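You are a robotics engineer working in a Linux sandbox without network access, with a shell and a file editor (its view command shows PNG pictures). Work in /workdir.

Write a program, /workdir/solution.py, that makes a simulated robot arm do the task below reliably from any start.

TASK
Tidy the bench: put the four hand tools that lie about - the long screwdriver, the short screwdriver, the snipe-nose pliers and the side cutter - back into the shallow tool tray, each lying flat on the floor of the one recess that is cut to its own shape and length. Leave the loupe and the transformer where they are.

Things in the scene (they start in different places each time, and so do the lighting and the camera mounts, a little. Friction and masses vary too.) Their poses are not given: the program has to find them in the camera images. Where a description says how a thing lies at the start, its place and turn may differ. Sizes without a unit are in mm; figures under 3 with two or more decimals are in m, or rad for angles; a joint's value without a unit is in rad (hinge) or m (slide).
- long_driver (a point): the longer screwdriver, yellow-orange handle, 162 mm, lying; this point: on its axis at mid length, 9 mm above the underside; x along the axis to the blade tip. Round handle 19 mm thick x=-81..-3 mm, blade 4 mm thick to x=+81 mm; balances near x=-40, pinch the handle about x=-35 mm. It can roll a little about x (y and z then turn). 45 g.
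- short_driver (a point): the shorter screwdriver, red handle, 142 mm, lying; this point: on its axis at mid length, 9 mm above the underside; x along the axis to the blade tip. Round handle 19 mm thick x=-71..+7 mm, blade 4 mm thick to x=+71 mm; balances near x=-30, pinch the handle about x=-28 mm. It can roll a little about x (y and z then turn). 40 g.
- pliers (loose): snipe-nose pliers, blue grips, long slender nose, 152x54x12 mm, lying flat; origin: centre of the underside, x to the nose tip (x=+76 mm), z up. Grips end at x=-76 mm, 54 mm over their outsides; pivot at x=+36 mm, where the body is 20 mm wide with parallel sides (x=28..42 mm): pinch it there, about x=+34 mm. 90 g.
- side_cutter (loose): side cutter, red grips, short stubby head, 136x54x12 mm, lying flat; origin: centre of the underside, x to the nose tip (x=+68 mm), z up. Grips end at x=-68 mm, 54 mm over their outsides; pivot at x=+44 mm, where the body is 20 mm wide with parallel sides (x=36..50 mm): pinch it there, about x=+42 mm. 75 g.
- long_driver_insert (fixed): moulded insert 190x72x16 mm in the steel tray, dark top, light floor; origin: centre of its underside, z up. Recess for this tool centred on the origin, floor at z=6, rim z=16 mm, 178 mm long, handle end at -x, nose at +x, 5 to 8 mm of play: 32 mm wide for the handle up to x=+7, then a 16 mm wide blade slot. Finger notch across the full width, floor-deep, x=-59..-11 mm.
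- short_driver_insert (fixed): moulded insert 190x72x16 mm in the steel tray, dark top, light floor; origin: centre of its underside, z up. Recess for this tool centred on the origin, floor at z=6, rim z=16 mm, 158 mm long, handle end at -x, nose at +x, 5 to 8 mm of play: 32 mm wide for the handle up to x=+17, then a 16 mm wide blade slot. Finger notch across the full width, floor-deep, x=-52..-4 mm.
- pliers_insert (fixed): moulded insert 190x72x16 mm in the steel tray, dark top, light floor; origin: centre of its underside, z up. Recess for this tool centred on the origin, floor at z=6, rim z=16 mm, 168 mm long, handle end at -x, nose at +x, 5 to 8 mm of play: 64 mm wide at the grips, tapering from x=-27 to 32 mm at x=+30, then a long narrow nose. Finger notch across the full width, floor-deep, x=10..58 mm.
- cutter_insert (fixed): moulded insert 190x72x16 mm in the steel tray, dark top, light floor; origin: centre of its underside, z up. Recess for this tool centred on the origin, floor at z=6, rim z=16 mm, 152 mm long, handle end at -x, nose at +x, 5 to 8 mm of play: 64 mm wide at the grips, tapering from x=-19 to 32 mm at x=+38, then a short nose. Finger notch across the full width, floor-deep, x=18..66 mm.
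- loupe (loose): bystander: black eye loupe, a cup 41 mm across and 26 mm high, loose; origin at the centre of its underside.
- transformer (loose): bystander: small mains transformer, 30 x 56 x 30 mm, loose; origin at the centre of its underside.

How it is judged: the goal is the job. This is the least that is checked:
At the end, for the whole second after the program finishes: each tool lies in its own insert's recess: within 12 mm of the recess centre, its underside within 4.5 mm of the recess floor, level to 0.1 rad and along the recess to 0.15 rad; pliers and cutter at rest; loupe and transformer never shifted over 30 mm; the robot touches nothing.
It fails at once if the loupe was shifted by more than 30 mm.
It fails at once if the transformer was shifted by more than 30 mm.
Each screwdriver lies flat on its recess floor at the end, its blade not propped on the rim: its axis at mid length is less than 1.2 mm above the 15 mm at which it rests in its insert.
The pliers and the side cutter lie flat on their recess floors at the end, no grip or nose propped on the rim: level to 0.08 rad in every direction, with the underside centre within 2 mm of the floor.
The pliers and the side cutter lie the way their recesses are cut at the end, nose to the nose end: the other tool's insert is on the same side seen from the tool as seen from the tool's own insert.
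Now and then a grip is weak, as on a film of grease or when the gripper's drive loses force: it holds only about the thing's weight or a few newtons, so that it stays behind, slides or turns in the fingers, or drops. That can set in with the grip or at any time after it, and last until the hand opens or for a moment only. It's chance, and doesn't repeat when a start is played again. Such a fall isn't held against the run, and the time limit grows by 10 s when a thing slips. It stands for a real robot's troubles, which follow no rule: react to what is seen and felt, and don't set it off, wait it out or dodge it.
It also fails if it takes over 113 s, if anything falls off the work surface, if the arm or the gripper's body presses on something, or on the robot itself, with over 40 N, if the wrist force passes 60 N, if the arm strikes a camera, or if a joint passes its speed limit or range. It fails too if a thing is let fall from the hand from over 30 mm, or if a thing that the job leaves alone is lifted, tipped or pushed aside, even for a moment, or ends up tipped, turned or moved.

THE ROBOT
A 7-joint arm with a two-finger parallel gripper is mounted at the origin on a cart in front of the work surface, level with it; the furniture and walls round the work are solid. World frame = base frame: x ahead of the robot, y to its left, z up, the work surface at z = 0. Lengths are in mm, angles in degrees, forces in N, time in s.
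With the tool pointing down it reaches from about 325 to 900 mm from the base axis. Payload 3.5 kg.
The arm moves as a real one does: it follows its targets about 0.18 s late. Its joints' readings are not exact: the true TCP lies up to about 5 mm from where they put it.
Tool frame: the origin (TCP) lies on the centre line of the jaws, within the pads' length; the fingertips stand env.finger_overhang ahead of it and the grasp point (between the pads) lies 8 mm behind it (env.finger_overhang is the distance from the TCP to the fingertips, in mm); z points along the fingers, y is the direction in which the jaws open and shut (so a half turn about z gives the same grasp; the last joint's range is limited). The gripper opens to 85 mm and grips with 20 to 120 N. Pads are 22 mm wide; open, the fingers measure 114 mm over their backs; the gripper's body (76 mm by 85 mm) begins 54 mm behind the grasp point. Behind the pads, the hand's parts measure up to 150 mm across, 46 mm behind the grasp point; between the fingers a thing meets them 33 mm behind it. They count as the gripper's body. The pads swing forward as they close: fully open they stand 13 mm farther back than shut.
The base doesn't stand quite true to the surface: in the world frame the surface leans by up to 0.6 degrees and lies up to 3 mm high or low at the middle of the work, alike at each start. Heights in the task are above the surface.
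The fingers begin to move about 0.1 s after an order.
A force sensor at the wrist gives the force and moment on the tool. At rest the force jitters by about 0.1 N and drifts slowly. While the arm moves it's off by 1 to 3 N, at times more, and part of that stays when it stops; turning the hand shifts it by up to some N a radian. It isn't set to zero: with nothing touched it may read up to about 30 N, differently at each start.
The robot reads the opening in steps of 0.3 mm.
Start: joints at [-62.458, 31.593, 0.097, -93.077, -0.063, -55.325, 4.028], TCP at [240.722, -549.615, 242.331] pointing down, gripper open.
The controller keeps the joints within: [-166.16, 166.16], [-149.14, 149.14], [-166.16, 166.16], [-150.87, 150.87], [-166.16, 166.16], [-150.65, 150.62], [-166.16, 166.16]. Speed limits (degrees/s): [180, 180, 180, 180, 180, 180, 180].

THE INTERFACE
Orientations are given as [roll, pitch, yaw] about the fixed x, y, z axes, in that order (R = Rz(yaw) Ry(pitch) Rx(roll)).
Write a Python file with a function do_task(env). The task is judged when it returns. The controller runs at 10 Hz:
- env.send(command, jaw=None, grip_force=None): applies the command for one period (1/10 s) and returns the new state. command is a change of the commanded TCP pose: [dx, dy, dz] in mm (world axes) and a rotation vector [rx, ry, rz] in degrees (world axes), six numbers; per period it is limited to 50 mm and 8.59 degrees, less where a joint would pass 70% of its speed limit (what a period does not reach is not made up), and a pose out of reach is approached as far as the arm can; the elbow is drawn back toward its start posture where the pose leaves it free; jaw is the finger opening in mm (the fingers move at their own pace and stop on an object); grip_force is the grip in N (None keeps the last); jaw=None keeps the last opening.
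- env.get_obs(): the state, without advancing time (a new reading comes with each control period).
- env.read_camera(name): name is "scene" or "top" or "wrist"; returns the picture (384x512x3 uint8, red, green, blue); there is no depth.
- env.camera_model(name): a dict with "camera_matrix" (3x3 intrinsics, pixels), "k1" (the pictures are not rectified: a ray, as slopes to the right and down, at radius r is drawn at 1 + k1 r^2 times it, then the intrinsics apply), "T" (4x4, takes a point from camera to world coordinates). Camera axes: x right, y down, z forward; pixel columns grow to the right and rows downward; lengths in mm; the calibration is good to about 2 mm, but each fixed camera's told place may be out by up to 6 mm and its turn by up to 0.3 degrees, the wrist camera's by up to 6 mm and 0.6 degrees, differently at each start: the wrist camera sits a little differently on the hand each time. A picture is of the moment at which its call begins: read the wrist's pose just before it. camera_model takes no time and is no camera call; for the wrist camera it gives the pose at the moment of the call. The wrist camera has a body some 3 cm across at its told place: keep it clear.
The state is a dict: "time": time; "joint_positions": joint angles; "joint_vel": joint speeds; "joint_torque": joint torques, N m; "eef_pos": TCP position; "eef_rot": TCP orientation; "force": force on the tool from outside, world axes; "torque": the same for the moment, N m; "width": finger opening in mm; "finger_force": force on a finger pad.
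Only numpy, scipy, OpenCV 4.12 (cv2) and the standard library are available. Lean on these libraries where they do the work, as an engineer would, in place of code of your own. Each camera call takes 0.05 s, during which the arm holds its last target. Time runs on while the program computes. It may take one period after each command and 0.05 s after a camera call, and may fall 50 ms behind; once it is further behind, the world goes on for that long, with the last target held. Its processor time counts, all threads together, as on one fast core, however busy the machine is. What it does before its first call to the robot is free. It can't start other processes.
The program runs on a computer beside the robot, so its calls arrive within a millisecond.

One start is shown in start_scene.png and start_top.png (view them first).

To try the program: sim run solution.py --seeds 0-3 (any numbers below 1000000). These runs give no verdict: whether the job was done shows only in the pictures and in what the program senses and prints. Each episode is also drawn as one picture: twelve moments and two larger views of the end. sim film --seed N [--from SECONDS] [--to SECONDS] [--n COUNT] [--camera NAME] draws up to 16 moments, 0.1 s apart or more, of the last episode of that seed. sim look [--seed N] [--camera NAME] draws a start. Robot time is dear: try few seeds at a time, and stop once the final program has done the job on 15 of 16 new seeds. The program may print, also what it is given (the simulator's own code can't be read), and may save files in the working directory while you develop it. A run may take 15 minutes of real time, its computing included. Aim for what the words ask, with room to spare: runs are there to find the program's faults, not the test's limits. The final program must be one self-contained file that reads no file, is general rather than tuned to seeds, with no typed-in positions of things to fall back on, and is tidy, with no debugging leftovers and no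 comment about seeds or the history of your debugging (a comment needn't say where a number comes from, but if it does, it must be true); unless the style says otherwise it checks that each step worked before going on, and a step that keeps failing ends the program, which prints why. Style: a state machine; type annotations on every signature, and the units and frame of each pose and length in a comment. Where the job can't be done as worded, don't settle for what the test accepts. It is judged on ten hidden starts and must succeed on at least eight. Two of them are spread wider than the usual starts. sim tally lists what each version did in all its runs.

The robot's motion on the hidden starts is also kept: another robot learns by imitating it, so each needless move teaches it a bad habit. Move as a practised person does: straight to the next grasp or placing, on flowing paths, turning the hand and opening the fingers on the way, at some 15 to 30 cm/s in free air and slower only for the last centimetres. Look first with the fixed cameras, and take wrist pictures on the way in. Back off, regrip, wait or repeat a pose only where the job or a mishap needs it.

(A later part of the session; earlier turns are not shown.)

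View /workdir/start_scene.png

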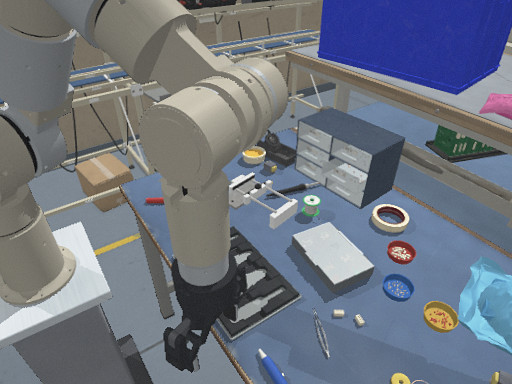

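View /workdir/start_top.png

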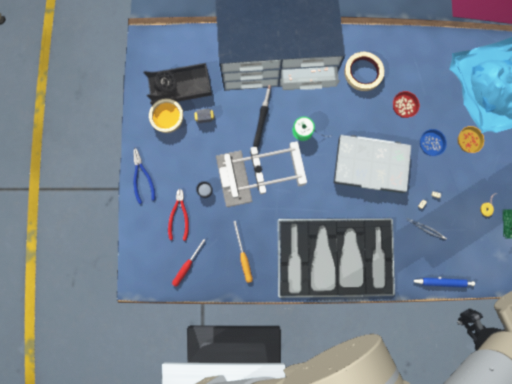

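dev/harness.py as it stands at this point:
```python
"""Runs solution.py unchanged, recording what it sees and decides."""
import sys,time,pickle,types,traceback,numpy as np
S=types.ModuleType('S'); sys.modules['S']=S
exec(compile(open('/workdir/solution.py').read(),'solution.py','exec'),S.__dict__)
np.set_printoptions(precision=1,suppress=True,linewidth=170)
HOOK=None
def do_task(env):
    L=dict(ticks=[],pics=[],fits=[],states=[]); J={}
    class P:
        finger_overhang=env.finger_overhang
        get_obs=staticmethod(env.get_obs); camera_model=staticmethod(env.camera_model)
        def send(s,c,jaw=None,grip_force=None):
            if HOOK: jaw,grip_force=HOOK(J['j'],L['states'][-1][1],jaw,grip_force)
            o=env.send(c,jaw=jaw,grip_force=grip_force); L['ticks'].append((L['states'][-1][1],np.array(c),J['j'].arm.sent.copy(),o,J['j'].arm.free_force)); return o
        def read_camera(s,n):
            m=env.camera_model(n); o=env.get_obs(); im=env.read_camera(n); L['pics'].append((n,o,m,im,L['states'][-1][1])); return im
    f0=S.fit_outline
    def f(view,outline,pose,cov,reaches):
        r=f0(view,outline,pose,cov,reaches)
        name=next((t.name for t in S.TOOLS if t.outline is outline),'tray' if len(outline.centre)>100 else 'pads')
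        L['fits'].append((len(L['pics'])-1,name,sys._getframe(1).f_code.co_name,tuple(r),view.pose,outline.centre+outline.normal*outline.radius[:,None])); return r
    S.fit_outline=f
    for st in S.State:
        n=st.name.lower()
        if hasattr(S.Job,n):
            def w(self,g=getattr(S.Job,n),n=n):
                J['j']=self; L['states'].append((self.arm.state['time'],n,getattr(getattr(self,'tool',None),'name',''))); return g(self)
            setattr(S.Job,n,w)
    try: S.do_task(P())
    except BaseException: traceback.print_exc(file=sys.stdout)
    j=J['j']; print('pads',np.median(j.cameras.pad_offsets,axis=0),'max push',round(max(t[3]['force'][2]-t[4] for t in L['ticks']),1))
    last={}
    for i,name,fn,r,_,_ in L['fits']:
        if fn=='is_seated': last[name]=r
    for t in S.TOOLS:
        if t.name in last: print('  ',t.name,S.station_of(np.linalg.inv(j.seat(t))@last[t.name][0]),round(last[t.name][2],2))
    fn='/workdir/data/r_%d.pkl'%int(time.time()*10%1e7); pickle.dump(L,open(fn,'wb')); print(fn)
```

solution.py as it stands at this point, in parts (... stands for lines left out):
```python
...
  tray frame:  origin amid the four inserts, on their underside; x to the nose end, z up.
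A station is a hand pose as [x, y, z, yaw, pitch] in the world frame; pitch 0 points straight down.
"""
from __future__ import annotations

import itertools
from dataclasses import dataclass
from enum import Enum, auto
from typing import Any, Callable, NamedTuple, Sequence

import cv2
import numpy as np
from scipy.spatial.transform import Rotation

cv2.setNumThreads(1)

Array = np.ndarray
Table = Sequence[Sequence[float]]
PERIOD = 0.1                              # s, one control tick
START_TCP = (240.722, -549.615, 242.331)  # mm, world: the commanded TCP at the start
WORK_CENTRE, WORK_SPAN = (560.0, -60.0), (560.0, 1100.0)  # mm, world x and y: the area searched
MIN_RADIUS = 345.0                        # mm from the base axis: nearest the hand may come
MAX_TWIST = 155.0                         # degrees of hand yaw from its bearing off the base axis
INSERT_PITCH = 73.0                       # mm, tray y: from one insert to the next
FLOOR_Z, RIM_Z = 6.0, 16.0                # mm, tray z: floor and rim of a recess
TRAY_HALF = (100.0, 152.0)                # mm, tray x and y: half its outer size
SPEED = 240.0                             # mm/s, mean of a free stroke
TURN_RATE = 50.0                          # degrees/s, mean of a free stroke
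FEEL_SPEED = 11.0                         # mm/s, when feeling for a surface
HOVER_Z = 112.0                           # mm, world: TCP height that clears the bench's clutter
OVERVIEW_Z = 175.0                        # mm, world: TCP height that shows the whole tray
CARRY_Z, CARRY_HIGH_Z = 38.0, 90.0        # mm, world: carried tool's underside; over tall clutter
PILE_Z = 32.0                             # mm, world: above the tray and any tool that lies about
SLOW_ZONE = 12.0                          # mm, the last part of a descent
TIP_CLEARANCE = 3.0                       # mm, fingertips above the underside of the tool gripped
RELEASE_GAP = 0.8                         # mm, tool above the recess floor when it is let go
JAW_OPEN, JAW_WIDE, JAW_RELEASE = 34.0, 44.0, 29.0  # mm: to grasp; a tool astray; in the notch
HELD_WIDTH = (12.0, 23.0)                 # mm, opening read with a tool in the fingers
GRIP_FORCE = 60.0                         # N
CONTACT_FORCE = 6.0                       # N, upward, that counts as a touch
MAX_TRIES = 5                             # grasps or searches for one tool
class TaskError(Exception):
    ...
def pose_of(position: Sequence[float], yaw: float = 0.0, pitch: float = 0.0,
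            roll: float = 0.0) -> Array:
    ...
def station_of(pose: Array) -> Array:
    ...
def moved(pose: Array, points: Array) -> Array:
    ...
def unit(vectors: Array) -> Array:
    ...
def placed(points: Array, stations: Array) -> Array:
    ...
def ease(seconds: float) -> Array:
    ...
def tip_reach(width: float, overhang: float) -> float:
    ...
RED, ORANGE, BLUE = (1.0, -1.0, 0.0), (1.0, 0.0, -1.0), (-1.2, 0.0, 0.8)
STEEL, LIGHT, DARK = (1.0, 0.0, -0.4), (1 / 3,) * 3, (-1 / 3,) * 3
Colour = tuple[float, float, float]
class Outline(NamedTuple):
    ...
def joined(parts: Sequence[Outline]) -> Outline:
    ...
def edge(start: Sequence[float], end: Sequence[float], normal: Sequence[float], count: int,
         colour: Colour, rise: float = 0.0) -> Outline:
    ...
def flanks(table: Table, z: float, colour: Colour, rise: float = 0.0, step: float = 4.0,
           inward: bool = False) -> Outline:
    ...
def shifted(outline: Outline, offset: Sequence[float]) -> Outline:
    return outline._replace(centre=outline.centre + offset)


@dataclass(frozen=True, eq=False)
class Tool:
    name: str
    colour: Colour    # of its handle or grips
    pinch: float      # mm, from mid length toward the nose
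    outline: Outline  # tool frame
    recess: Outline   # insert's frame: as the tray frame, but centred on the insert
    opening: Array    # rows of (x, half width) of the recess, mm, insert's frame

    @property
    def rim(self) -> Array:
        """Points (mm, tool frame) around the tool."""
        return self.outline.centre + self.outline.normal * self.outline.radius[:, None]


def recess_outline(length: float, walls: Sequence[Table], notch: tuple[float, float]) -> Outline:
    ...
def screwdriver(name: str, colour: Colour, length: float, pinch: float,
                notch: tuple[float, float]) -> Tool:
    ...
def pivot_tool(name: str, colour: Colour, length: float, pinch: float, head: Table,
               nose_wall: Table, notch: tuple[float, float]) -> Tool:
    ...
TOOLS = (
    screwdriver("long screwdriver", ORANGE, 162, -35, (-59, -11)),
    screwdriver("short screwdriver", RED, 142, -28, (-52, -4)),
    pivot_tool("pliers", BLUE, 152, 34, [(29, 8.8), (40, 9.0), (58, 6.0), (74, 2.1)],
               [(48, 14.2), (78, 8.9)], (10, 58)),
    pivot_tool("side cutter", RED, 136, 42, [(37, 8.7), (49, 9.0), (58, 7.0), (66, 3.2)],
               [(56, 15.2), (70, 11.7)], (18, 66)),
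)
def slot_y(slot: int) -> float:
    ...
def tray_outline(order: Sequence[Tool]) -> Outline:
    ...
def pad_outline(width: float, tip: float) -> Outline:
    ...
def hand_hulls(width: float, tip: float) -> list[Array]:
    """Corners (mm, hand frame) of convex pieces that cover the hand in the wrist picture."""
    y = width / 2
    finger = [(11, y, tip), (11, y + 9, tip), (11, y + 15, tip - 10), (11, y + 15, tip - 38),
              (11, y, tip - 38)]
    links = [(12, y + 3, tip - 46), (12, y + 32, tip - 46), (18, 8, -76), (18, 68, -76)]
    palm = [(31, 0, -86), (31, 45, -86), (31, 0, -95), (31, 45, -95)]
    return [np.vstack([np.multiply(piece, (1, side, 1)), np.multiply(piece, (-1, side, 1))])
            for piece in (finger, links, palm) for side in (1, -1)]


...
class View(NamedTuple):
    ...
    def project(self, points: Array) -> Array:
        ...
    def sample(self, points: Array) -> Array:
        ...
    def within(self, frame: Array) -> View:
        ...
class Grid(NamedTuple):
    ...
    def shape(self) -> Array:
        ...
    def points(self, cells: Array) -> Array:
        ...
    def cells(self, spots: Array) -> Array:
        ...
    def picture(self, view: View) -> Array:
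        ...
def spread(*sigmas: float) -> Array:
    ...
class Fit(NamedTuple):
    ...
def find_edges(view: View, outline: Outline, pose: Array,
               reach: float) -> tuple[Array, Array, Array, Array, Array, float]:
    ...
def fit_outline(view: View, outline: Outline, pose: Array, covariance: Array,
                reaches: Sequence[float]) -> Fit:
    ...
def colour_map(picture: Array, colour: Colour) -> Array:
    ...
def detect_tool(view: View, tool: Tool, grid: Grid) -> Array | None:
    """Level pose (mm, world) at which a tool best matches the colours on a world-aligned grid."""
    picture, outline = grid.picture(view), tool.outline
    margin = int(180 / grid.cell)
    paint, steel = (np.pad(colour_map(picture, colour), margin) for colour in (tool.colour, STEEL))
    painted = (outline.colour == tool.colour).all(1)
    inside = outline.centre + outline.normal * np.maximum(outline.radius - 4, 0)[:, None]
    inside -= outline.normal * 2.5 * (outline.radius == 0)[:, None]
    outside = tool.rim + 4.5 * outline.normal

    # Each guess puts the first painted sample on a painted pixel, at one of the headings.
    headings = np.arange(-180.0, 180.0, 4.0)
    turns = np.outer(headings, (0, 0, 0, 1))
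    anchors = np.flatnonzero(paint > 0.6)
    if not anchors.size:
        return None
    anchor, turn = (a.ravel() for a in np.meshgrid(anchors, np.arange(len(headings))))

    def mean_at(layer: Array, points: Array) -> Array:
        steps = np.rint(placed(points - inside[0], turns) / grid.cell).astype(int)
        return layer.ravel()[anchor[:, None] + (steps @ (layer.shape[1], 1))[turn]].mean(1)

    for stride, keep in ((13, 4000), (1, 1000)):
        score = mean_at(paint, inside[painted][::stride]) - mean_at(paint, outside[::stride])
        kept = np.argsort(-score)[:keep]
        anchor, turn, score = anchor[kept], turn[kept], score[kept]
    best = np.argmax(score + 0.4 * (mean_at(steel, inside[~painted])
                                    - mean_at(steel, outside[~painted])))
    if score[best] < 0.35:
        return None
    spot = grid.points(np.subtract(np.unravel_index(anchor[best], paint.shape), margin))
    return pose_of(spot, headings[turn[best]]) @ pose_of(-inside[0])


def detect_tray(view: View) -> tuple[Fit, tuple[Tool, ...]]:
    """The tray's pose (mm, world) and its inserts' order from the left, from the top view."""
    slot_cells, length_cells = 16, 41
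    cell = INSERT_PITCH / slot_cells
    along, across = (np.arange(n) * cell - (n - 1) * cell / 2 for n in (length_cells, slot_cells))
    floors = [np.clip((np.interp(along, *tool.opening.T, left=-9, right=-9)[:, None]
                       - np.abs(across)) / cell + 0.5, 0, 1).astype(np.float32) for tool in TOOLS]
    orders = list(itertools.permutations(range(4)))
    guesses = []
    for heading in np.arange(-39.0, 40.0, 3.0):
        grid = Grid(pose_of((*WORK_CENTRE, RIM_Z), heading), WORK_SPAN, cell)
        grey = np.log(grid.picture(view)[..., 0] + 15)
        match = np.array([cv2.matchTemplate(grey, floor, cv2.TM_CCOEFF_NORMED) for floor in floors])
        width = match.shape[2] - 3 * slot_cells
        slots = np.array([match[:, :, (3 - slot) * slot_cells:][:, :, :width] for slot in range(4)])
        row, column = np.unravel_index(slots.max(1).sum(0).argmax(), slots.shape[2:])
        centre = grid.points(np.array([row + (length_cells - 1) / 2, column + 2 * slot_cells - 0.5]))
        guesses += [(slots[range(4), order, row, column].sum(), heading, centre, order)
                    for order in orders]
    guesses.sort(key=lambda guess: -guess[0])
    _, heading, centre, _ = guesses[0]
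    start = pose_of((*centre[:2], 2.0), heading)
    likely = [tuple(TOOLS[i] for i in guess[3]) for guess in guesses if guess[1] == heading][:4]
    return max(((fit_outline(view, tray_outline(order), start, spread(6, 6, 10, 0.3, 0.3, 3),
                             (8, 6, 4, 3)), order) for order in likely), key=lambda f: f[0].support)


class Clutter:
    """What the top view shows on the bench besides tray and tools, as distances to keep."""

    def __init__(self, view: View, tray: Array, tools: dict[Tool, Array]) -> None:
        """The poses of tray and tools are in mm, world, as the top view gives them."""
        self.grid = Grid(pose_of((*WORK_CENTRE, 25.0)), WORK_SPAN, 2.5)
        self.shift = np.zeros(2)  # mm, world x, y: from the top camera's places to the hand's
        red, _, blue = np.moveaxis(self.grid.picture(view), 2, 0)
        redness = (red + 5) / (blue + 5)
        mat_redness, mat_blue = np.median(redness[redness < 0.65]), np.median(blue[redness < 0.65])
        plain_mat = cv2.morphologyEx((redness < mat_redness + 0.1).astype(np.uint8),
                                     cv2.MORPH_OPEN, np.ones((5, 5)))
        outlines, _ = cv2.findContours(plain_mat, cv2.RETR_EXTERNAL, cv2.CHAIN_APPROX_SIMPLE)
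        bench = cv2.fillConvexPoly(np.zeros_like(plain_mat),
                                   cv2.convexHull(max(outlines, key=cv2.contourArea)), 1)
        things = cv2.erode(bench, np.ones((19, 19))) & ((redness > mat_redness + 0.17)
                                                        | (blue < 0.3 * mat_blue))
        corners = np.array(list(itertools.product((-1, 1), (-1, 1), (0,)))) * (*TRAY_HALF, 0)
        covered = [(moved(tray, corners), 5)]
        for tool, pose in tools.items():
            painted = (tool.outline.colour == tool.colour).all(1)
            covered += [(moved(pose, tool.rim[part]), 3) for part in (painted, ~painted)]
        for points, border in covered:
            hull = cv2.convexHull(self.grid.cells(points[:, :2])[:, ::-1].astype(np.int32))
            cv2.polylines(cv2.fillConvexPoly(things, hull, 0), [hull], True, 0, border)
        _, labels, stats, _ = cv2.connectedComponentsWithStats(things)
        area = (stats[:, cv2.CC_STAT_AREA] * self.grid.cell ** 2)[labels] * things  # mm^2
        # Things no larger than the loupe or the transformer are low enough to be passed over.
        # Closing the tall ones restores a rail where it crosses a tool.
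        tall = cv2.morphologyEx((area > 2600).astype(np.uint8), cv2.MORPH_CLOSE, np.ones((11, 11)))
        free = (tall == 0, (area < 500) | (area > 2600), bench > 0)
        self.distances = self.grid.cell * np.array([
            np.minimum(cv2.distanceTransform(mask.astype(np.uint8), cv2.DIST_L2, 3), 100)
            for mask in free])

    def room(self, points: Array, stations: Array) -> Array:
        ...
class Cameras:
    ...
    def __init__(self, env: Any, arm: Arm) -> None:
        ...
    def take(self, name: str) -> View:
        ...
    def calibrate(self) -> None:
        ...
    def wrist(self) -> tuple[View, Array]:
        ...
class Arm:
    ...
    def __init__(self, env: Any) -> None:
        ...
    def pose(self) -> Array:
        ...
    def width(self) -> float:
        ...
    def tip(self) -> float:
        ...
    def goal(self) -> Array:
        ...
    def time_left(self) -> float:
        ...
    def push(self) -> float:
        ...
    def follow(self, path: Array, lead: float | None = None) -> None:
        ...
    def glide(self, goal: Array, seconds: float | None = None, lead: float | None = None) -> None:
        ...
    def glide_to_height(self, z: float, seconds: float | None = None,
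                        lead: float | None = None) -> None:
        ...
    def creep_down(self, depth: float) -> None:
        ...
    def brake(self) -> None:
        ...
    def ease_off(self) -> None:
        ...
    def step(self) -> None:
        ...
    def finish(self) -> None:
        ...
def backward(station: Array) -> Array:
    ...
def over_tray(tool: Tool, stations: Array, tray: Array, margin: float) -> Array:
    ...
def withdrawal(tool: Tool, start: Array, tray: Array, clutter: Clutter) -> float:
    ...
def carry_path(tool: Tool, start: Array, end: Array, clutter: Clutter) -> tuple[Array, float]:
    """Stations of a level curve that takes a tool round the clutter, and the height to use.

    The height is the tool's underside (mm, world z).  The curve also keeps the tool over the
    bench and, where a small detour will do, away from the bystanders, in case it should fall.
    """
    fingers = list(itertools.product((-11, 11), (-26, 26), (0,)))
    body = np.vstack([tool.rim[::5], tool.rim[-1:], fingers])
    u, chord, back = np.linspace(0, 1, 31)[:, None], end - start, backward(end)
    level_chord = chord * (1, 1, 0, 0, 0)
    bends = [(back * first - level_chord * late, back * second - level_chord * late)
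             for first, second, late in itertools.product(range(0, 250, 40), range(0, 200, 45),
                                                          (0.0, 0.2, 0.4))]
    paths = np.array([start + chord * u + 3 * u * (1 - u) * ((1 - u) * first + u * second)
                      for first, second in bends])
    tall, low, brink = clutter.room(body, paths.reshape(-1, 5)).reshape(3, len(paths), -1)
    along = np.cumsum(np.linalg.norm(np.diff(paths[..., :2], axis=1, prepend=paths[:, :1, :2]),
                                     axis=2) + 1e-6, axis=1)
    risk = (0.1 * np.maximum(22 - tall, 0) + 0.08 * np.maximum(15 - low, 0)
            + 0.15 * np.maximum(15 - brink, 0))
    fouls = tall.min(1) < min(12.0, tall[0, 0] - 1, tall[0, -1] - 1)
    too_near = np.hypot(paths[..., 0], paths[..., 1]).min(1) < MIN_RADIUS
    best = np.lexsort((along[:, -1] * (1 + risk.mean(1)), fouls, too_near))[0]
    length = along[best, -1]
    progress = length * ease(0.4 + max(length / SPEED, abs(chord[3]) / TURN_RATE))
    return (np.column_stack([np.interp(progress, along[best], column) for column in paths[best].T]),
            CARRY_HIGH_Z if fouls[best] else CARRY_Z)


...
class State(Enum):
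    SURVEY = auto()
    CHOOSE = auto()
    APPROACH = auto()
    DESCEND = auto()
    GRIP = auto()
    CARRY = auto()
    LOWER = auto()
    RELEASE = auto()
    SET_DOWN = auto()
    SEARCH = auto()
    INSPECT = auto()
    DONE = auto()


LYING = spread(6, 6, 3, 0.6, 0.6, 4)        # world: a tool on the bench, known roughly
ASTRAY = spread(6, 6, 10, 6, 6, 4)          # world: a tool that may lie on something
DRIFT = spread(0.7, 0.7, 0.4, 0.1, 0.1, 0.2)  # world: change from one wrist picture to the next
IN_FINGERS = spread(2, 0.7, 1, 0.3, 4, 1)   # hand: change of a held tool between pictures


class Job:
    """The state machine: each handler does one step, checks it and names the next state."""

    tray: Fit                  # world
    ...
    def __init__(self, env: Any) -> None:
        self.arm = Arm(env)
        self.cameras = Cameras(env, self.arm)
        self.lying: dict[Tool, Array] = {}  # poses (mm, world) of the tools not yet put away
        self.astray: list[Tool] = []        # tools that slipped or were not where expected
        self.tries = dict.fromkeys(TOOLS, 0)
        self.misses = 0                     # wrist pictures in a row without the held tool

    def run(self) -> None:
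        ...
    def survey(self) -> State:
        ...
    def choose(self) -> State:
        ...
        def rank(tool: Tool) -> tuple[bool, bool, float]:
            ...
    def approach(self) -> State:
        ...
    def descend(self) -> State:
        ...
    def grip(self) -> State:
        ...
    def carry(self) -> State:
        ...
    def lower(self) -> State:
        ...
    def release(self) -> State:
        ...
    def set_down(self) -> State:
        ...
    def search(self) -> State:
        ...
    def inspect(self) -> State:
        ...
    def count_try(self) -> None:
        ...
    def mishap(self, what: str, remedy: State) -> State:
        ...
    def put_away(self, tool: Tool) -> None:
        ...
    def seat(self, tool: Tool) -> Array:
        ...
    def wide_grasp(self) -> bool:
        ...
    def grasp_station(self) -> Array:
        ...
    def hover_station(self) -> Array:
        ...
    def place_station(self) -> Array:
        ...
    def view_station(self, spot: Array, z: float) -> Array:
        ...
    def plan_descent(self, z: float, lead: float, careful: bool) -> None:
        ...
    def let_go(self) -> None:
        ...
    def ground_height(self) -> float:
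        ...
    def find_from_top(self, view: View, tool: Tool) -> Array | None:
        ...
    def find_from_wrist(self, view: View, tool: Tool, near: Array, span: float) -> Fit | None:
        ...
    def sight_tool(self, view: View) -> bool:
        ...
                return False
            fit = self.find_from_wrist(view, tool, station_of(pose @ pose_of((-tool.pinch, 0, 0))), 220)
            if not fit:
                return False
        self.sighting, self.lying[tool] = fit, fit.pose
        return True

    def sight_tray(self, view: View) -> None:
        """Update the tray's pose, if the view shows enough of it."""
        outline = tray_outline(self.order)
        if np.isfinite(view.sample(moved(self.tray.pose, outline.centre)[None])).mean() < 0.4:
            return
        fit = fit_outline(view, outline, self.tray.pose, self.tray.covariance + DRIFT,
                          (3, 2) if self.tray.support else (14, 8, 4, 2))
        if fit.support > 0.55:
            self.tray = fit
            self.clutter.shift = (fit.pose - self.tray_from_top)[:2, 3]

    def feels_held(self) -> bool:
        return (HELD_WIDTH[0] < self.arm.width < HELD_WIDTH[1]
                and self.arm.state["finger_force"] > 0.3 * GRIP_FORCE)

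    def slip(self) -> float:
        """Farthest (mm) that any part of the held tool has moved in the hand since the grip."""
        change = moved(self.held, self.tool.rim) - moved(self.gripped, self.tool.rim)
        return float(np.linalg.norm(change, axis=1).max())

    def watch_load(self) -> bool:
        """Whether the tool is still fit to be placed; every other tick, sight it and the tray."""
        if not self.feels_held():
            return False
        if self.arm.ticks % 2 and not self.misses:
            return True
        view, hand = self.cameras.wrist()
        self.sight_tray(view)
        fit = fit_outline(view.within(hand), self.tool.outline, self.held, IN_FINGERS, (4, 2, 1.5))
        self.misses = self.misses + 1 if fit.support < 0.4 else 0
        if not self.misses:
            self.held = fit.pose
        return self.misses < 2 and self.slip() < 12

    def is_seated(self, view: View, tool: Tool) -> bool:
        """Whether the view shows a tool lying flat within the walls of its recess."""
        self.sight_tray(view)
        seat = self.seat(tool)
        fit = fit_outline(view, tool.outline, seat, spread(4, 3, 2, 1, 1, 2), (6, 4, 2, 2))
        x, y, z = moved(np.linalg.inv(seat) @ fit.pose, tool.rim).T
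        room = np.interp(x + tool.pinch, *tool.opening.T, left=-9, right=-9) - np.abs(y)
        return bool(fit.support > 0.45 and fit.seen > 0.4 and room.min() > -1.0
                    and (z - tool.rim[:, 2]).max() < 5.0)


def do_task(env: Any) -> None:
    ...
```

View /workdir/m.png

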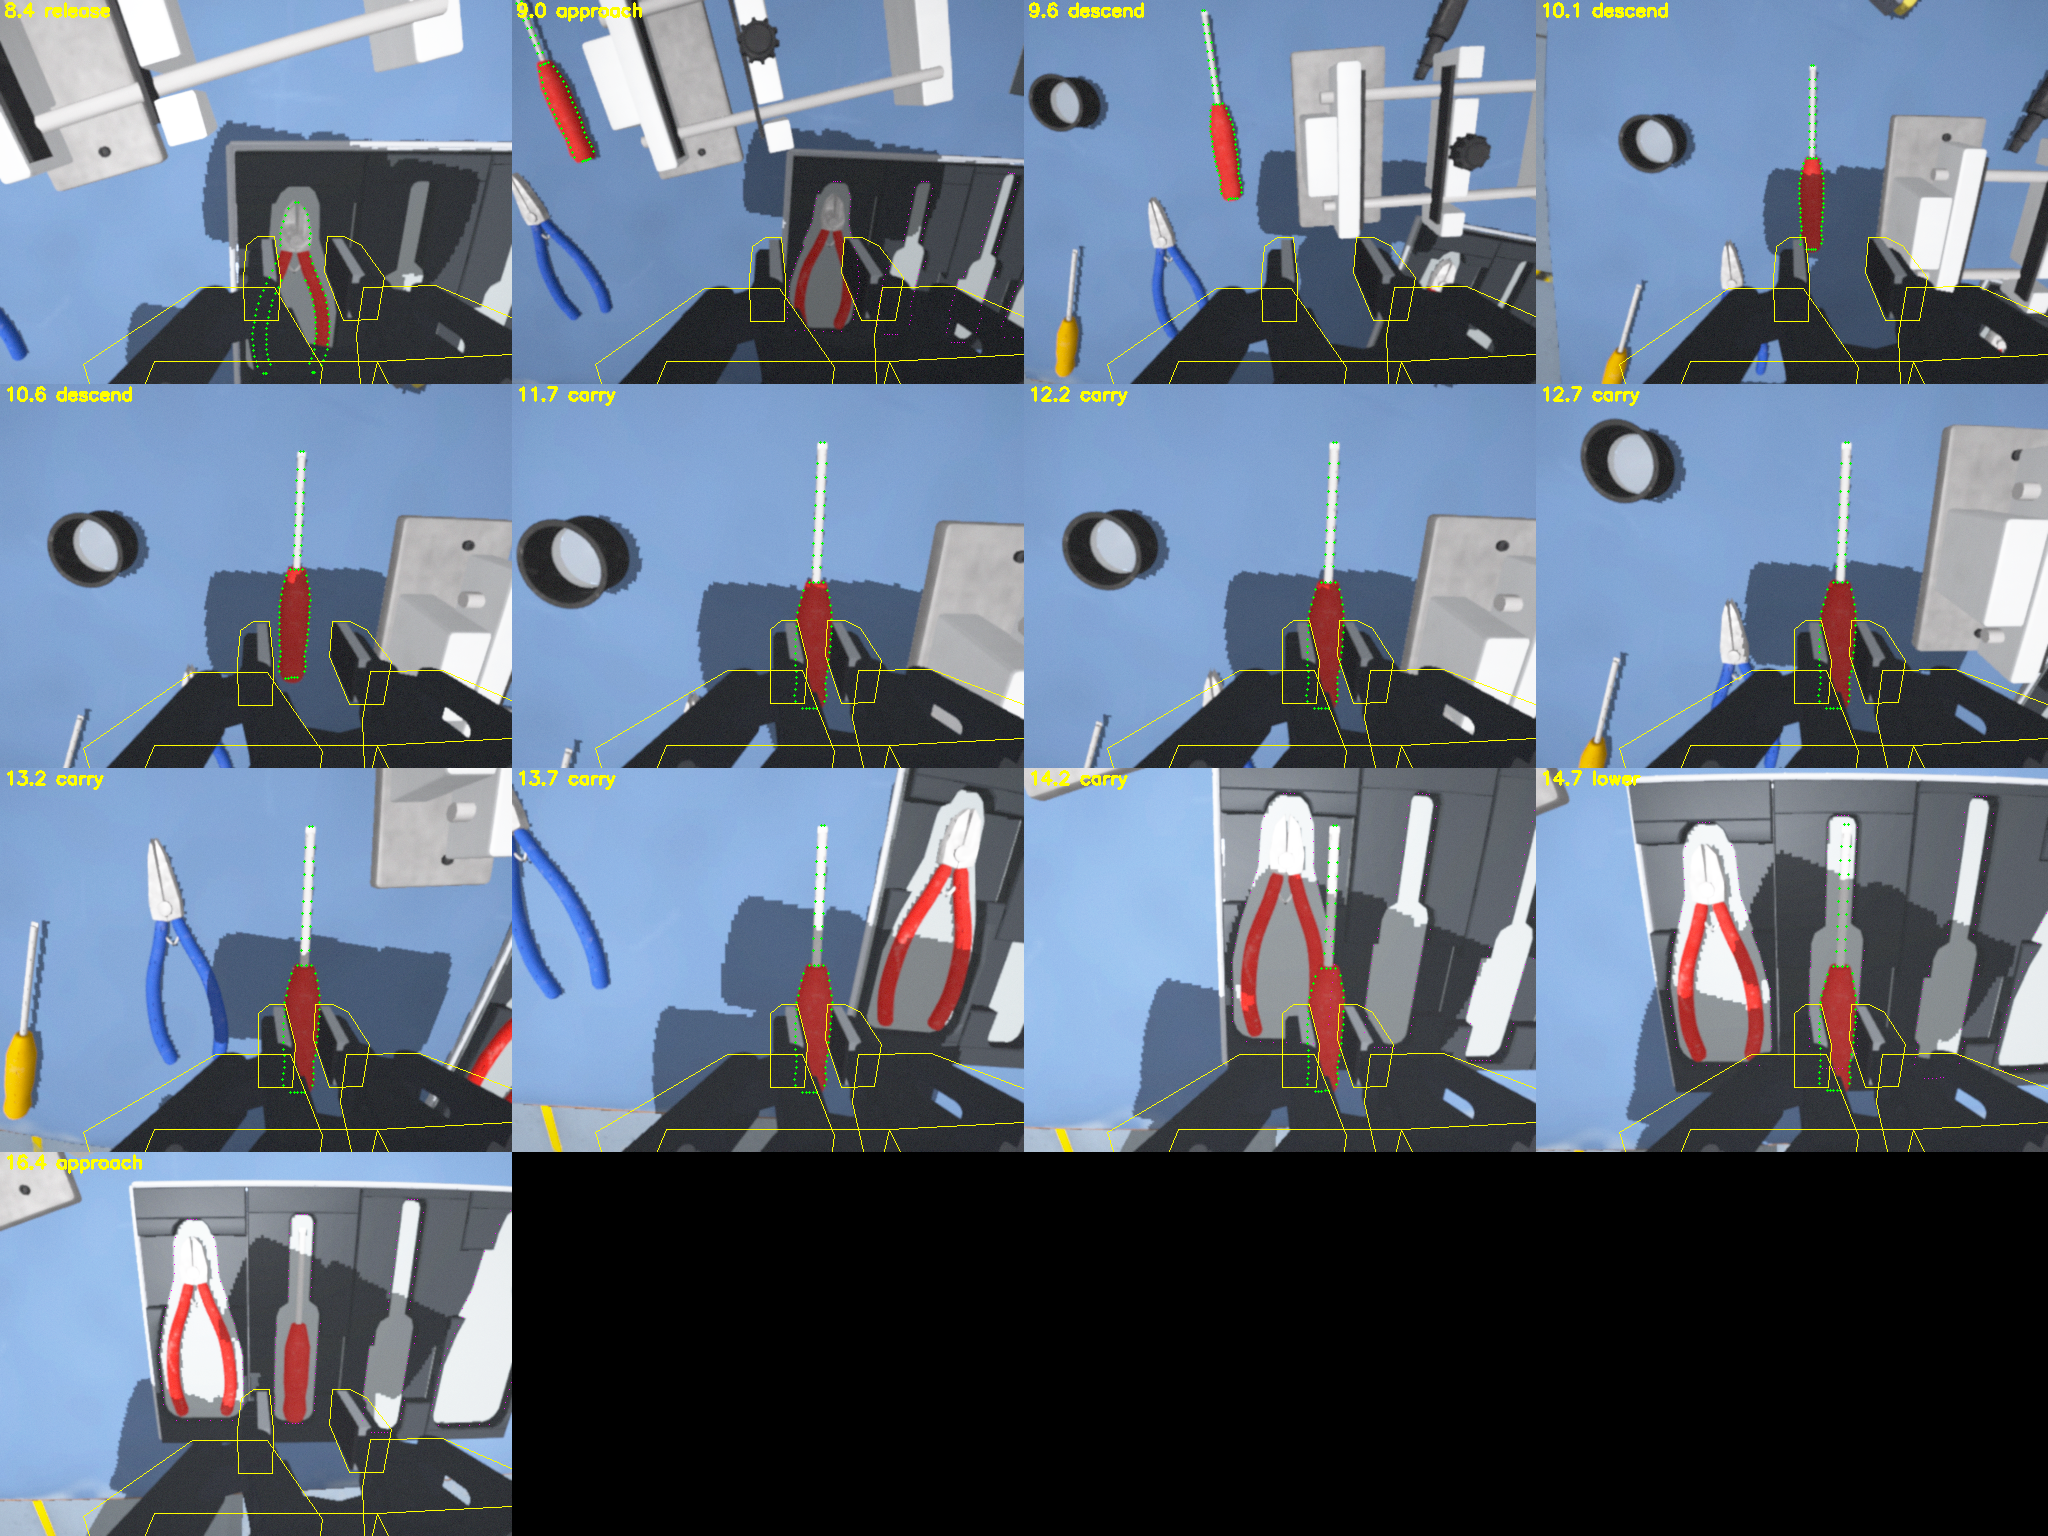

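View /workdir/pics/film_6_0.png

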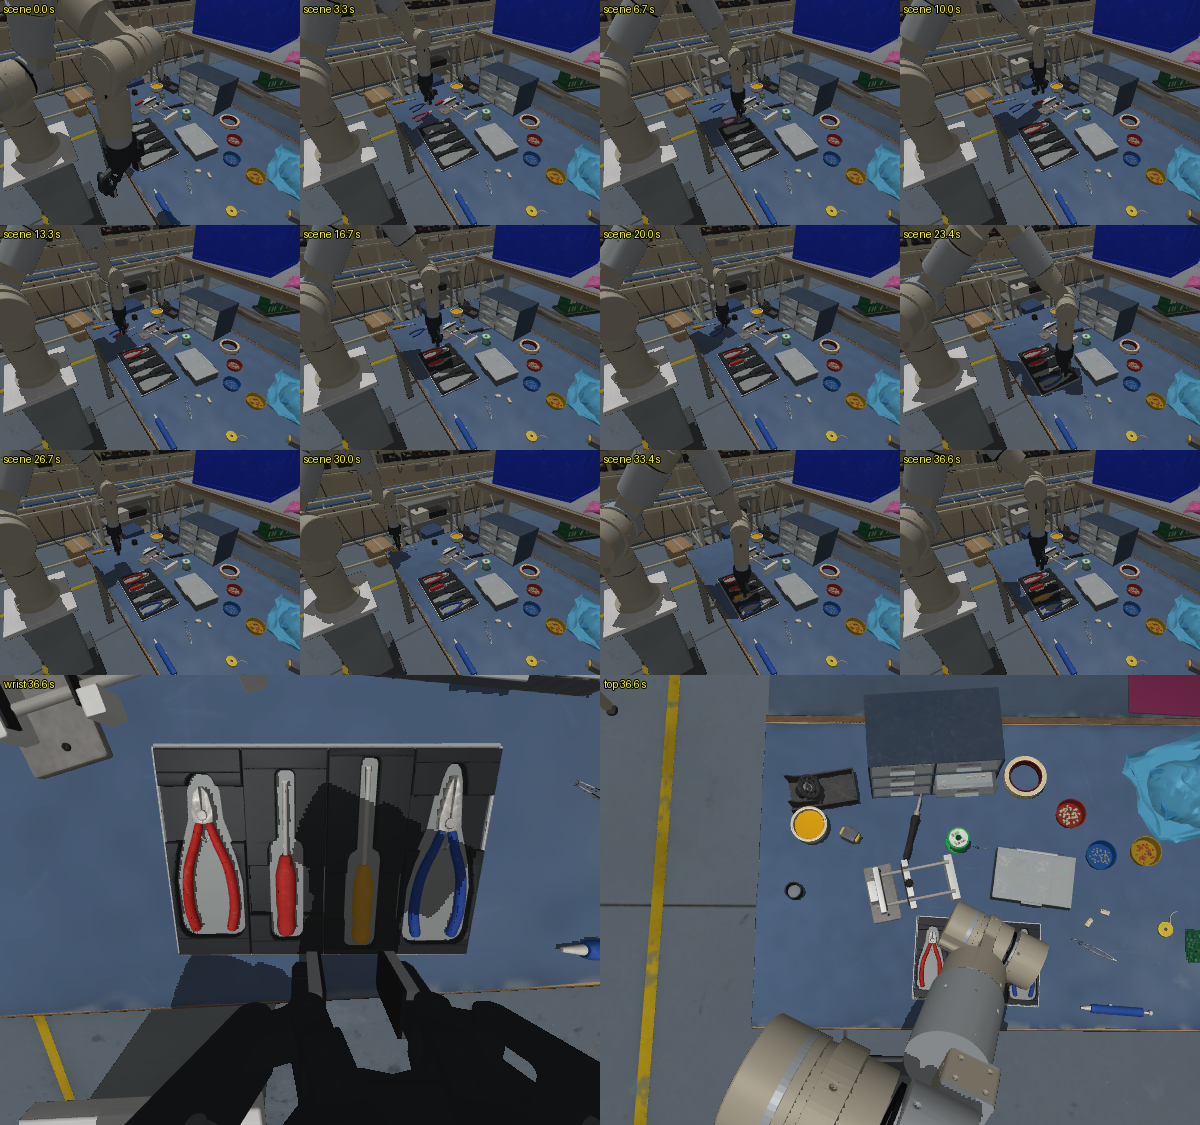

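```bash
cd /workdir; cat > dev/ed.py <<'E'
s=open('/workdir/solution.py').read()
def rep(a,b):
    global s
    assert s.count(a)>=1,a
    s=s.replace(a,b)
def between(a,b,new):
    global s
    i=s.index(a); j=s.index(b,i); s=s[:i]+new+s[j:]
def done(): open('/workdir/solution.py','w').write(s)
E
python3 - <<'E'
exec(open('dev/ed.py').read())
rep("from enum import Enum, auto\n","from enum import Enum, auto\nfrom functools import cached_property\n")
rep('''    @property
    def rim(self) -> Array:
        """Points (mm, tool frame) around the tool."""
        return self.outline.centre + self.outline.normal * self.outline.radius[:, None]
''','''    @cached_property
    def rim(self) -> Array:
        """Points (mm, tool frame) around the tool."""
        return self.outline.centre + self.outline.normal * self.outline.radius[:, None]

    @cached_property
    def painted(self) -> Array:
        """Which edge samples belong to the handle or grips."""
        return (self.outline.colour == self.colour).all(1)

    @cached_property
    def handle(self) -> Outline:
        """The outline without the steel, which does not stand out against the tray."""
        return Outline(*(column[self.painted] for column in self.outline))
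''')
rep("    picture, outline = grid.picture(view), tool.outline\n","    picture, outline, painted = grid.picture(view), tool.outline, tool.painted\n")
rep("    painted = (outline.colour == tool.colour).all(1)\n    inside","    inside")
rep('''            painted = (tool.outline.colour == tool.colour).all(1)
            covered += [(moved(pose, tool.rim[part]), 3) for part in (painted, ~painted)]''','''            covered += [(moved(pose, tool.rim[part]), 3) for part in (tool.painted, ~tool.painted)]''')
rep("palm = [(31, 0, -86), (31, 45, -86), (31, 0, -95), (31, 45, -95)]","palm = [(36, 0, -86), (36, 45, -86), (36, 0, -95), (36, 45, -95)]")
rep("range(0, 250, 40), range(0, 200, 45)","range(0, 370, 40), range(0, 250, 45)")
between("def detect_tray(","class Clutter",'''def fit_tray(view: View, order: Sequence[Tool], pose: Array, covariance: Array,
             reaches: Sequence[float]) -> tuple[Fit, tuple[Tool, ...]]:
    """Fit the tray (mm, world) and settle which is which of the inserts that look alike."""
    long, short, pliers, cutter = TOOLS
    drivers, nippers = {long: short, short: long}, {pliers: cutter, cutter: pliers}
    orders = [tuple(swap.get(tool, tool) for tool in order)
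              for swap in ({}, drivers, nippers, drivers | nippers)]
    return max(((fit_outline(view, tray_outline(order), pose, covariance, reaches), order)
                for order in orders), key=lambda result: result[0].support)


def detect_tray(view: View) -> tuple[Fit, tuple[Tool, ...]]:
    """The tray's pose (mm, world) and its inserts' order from the left, from the top view."""
    slot_cells, length_cells = 16, 41
    cell = INSERT_PITCH / slot_cells
    along, across = ((np.arange(n) - (n - 1) / 2) * cell for n in (length_cells, slot_cells))
    floors = [np.clip((np.interp(along, *tool.opening.T, left=-9, right=-9)[:, None]
                       - np.abs(across)) / cell + 0.5, 0, 1).astype(np.float32) for tool in TOOLS]
    guesses = []
    for heading in np.arange(-39.0, 40.0, 3.0):
        grid = Grid(pose_of((*WORK_CENTRE, RIM_Z), heading), WORK_SPAN, cell)
        grey = np.log(grid.picture(view)[..., 0] + 15)
        match = np.array([cv2.matchTemplate(grey, floor, cv2.TM_CCOEFF_NORMED) for floor in floors])
        width = match.shape[2] - 3 * slot_cells
        slots = np.array([match[:, :, (3 - slot) * slot_cells:][:, :, :width] for slot in range(4)])
        row, column = np.unravel_index(slots.max(1).sum(0).argmax(), slots.shape[2:])
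        middle = np.array([row + (length_cells - 1) / 2, column + 2 * slot_cells - 0.5])
        guesses += [(slots[range(4), order, row, column].sum(), heading, grid.points(middle), order)
                    for order in itertools.permutations(range(4))]
    _, heading, centre, order = max(guesses, key=lambda guess: guess[0])
    return fit_tray(view, [TOOLS[i] for i in order], pose_of((*centre[:2], 2.0), heading),
                    spread(6, 6, 10, 0.3, 0.3, 3), (8, 6, 4, 3))


''')
between("    def sight_tray(","    def feels_held",'''    def sight_tray(self, view: View) -> None:
        """Update the tray's pose; the first full view also confirms the order of the inserts."""
        outline = tray_outline(self.order)
        shown = np.isfinite(view.sample(moved(self.tray.pose, outline.centre)[None])).mean()
        if shown < 0.4:
            return
        prior, order = (self.tray.pose, self.tray.covariance + DRIFT), self.order
        reaches = (3, 2) if self.tray_sighted else (14, 8, 4, 2)
        confirming = shown > 0.9 and not self.order_confirmed and len(self.lying) == len(TOOLS)
        if confirming:
            fit, order = fit_tray(view, order, *prior, (14, 8, 4, 2))
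        else:
            fit = fit_outline(view, outline, *prior, reaches)
        if fit.support > 0.55:
            self.tray, self.order, self.tray_sighted = fit, order, True
            self.order_confirmed |= confirming
            self.clutter.shift = (fit.pose - self.tray_from_top)[:2, 3]

''')
rep("        self.misses = 0                     # wrist pictures in a row without the held tool\n","        self.misses = 0                     # wrist pictures in a row without the held tool\n        self.tray_sighted = self.order_confirmed = False  # by the wrist camera\n")
between("        fit = fit_outline(view.within(hand), self.tool.outline, self.held","    def is_seated",'''        tool, view = self.tool, view.within(hand)
        near_tray = over_tray(tool, station_of(hand)[None], self.tray.pose, 30)[0]
        outline = tool.handle if near_tray else tool.outline
        still = fit_outline(view, outline, self.held, FIXED, (2,))
        fit = fit_outline(view, outline, self.held, IN_FINGERS, (6, 4, 2, 1.5))
        if fit.support > max(still.support + 0.1, 0.6):
            self.held = fit.pose
        self.misses = self.misses + 1 if max(fit.support, still.support) < 0.45 else 0
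        return self.misses < 2 and self.slip() < 12

''')
rep("IN_FINGERS = spread(2, 0.7, 1, 0.3, 4, 1)   # hand: change of a held tool between pictures","IN_FINGERS = spread(3, 0.2, 1, 0.2, 5, 0.2)  # hand: a tool slipping between the pads\nFIXED = spread(*[0.01] * 6)")
rep("fit = fit_outline(view, tool.outline, seat, spread(4, 3, 2, 1, 1, 2), (6, 4, 2, 2))","fit = fit_outline(view, tool.handle, seat, spread(4, 3, 2, 1, 1, 2), (6, 4, 2, 2))")
rep("fit.support > 0.45 and fit.seen > 0.4 and","fit.support > 0.6 and fit.seen > 0.45 and")
done()
E
sed -i 's/if t.outline is outline/if t.outline is outline or t.handle is outline/' dev/harness.py
sim run dev/harness.py --seeds 1-4
```

```text
seed 1: stopped at 43.78 s: the program stopped with an error, or used up its computing time (43.78 s, 0.23 s of it while the program computed)
  peaks (forces smoothed over 0.04 s; joint_speed as a share of its limit): {'wrist_N': 17.96, 'joint_speed': 0.21}
  printed:
    Traceback (most recent call last):
      File "/workdir/dev/harness.py", line 37, in do_task
        fn='/workdir/data/r_%d.pkl'%int(time.time()*10%1e7); pickle.dump(L,open(fn,'wb')); print(fn)
                                                             ~~~~~~~~~~~^^^^^^^^^^^^^^^^^
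    OSError: [Errno 27] File too large
    22.1 s: the short screwdriver slipped on the way
    All four tools lie in their recesses.
    pads [-3.6 -3.9 -1. ] max push 18.1
       long screwdriver [-0.5 -0.3  0.7  0.   0.1] 1.0
       short screwdriver [ 0.2 -0.   0.3  0.1  0.1] 1.0
       pliers [ 0.4  0.2 -0.2 -0.1 -0. ] 1.0
       side cutter [ 0.6 -0.1  0.3 -0.2 -0. ] 1.0
seed 2: stopped at 44.75 s: the program stopped with an error, or used up its computing time (44.75 s, 0.2 s of it while the program computed)
  peaks (forces smoothed over 0.04 s; joint_speed as a share of its limit): {'wrist_N': 23.47, 'joint_speed': 0.21}
  printed:
    Traceback (most recent call last):
      File "/workdir/dev/harness.py", line 37, in do_task
        fn='/workdir/data/r_%d.pkl'%int(time.time()*10%1e7); pickle.dump(L,open(fn,'wb')); print(fn)
                                                             ~~~~~~~~~~~^^^^^^^^^^^^^^^^^
    OSError: [Errno 27] File too large
    34.1 s: the long screwdriver slipped on the way
    All four tools lie in their recesses.
    pads [-6.   0.9  0. ] max push 24.4
       long screwdriver [-0.2  0.2  0.1  0.2 -0. ] 1.0
       short screwdriver [ 1.  -0.7  0.2  0.1 -0. ] 1.0
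       pliers [ 0.9  0.4 -0.2  0.2 -0.1] 1.0
       side cutter [-0.4 -1.5 -0.4 -0.1 -0.2] 1.0
seed 3: ran (37.88 s, 0.33 s of it while the program computed)
  peaks (forces smoothed over 0.04 s; joint_speed as a share of its limit): {'wrist_N': 10.26, 'joint_speed': 0.22}
  printed:
    All four tools lie in their recesses.
    pads [-0.9  0.4 -2.5] max push 14.1
       long screwdriver [-0.2  0.2  0.1 -0.2  0.1] 0.95
       short screwdriver [-0.5 -0.3  0.3  0.2  0.1] 1.0
       pliers [-1.7 -0.1 -0.2  0.2 -0.1] 1.0
       side cutter [-1.3  0.3 -0.4  0.2 -0.2] 1.0
    /workdir/data/r_2164492.pkl
seed 4: stopped at 38.02 s: the program stopped with an error, or used up its computing time (38.02 s, 0.22 s of it while the program computed)
  peaks (forces smoothed over 0.04 s; joint_speed as a share of its limit): {'wrist_N': 8.29, 'joint_speed': 0.22}
  printed:
    Traceback (most recent call last):
      File "/workdir/dev/harness.py", line 37, in do_task
        fn='/workdir/data/r_%d.pkl'%int(time.time()*10%1e7); pickle.dump(L,open(fn,'wb')); print(fn)
                                                             ~~~~~~~~~~~^^^^^^^^^^^^^^^^^
    OSError: [Errno 27] File too large
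    All four tools lie in their recesses.
    pads [-0.2  0.3  4.4] max push 11.0
       long screwdriver [-0.5 -0.1 -0.  -0.  -0.1] 1.0
       short screwdriver [-0.  -0.1 -0.5  0.3 -0.2] 0.93
       pliers [-0.3  0.2 -0.3 -0.  -0.2] 1.0
       side cutter [-0.1  0.  -0.3  0.3 -0.1] 1.0
seed 1 drawn, picture: /workdir/pics/film_10_1.png
seed 2 drawn, picture: /workdir/pics/film_10_2.png
seed 3 drawn, picture: /workdir/pics/film_10_3.png
seed 4 drawn, picture: /workdir/pics/film_10_4.png
4 run
```

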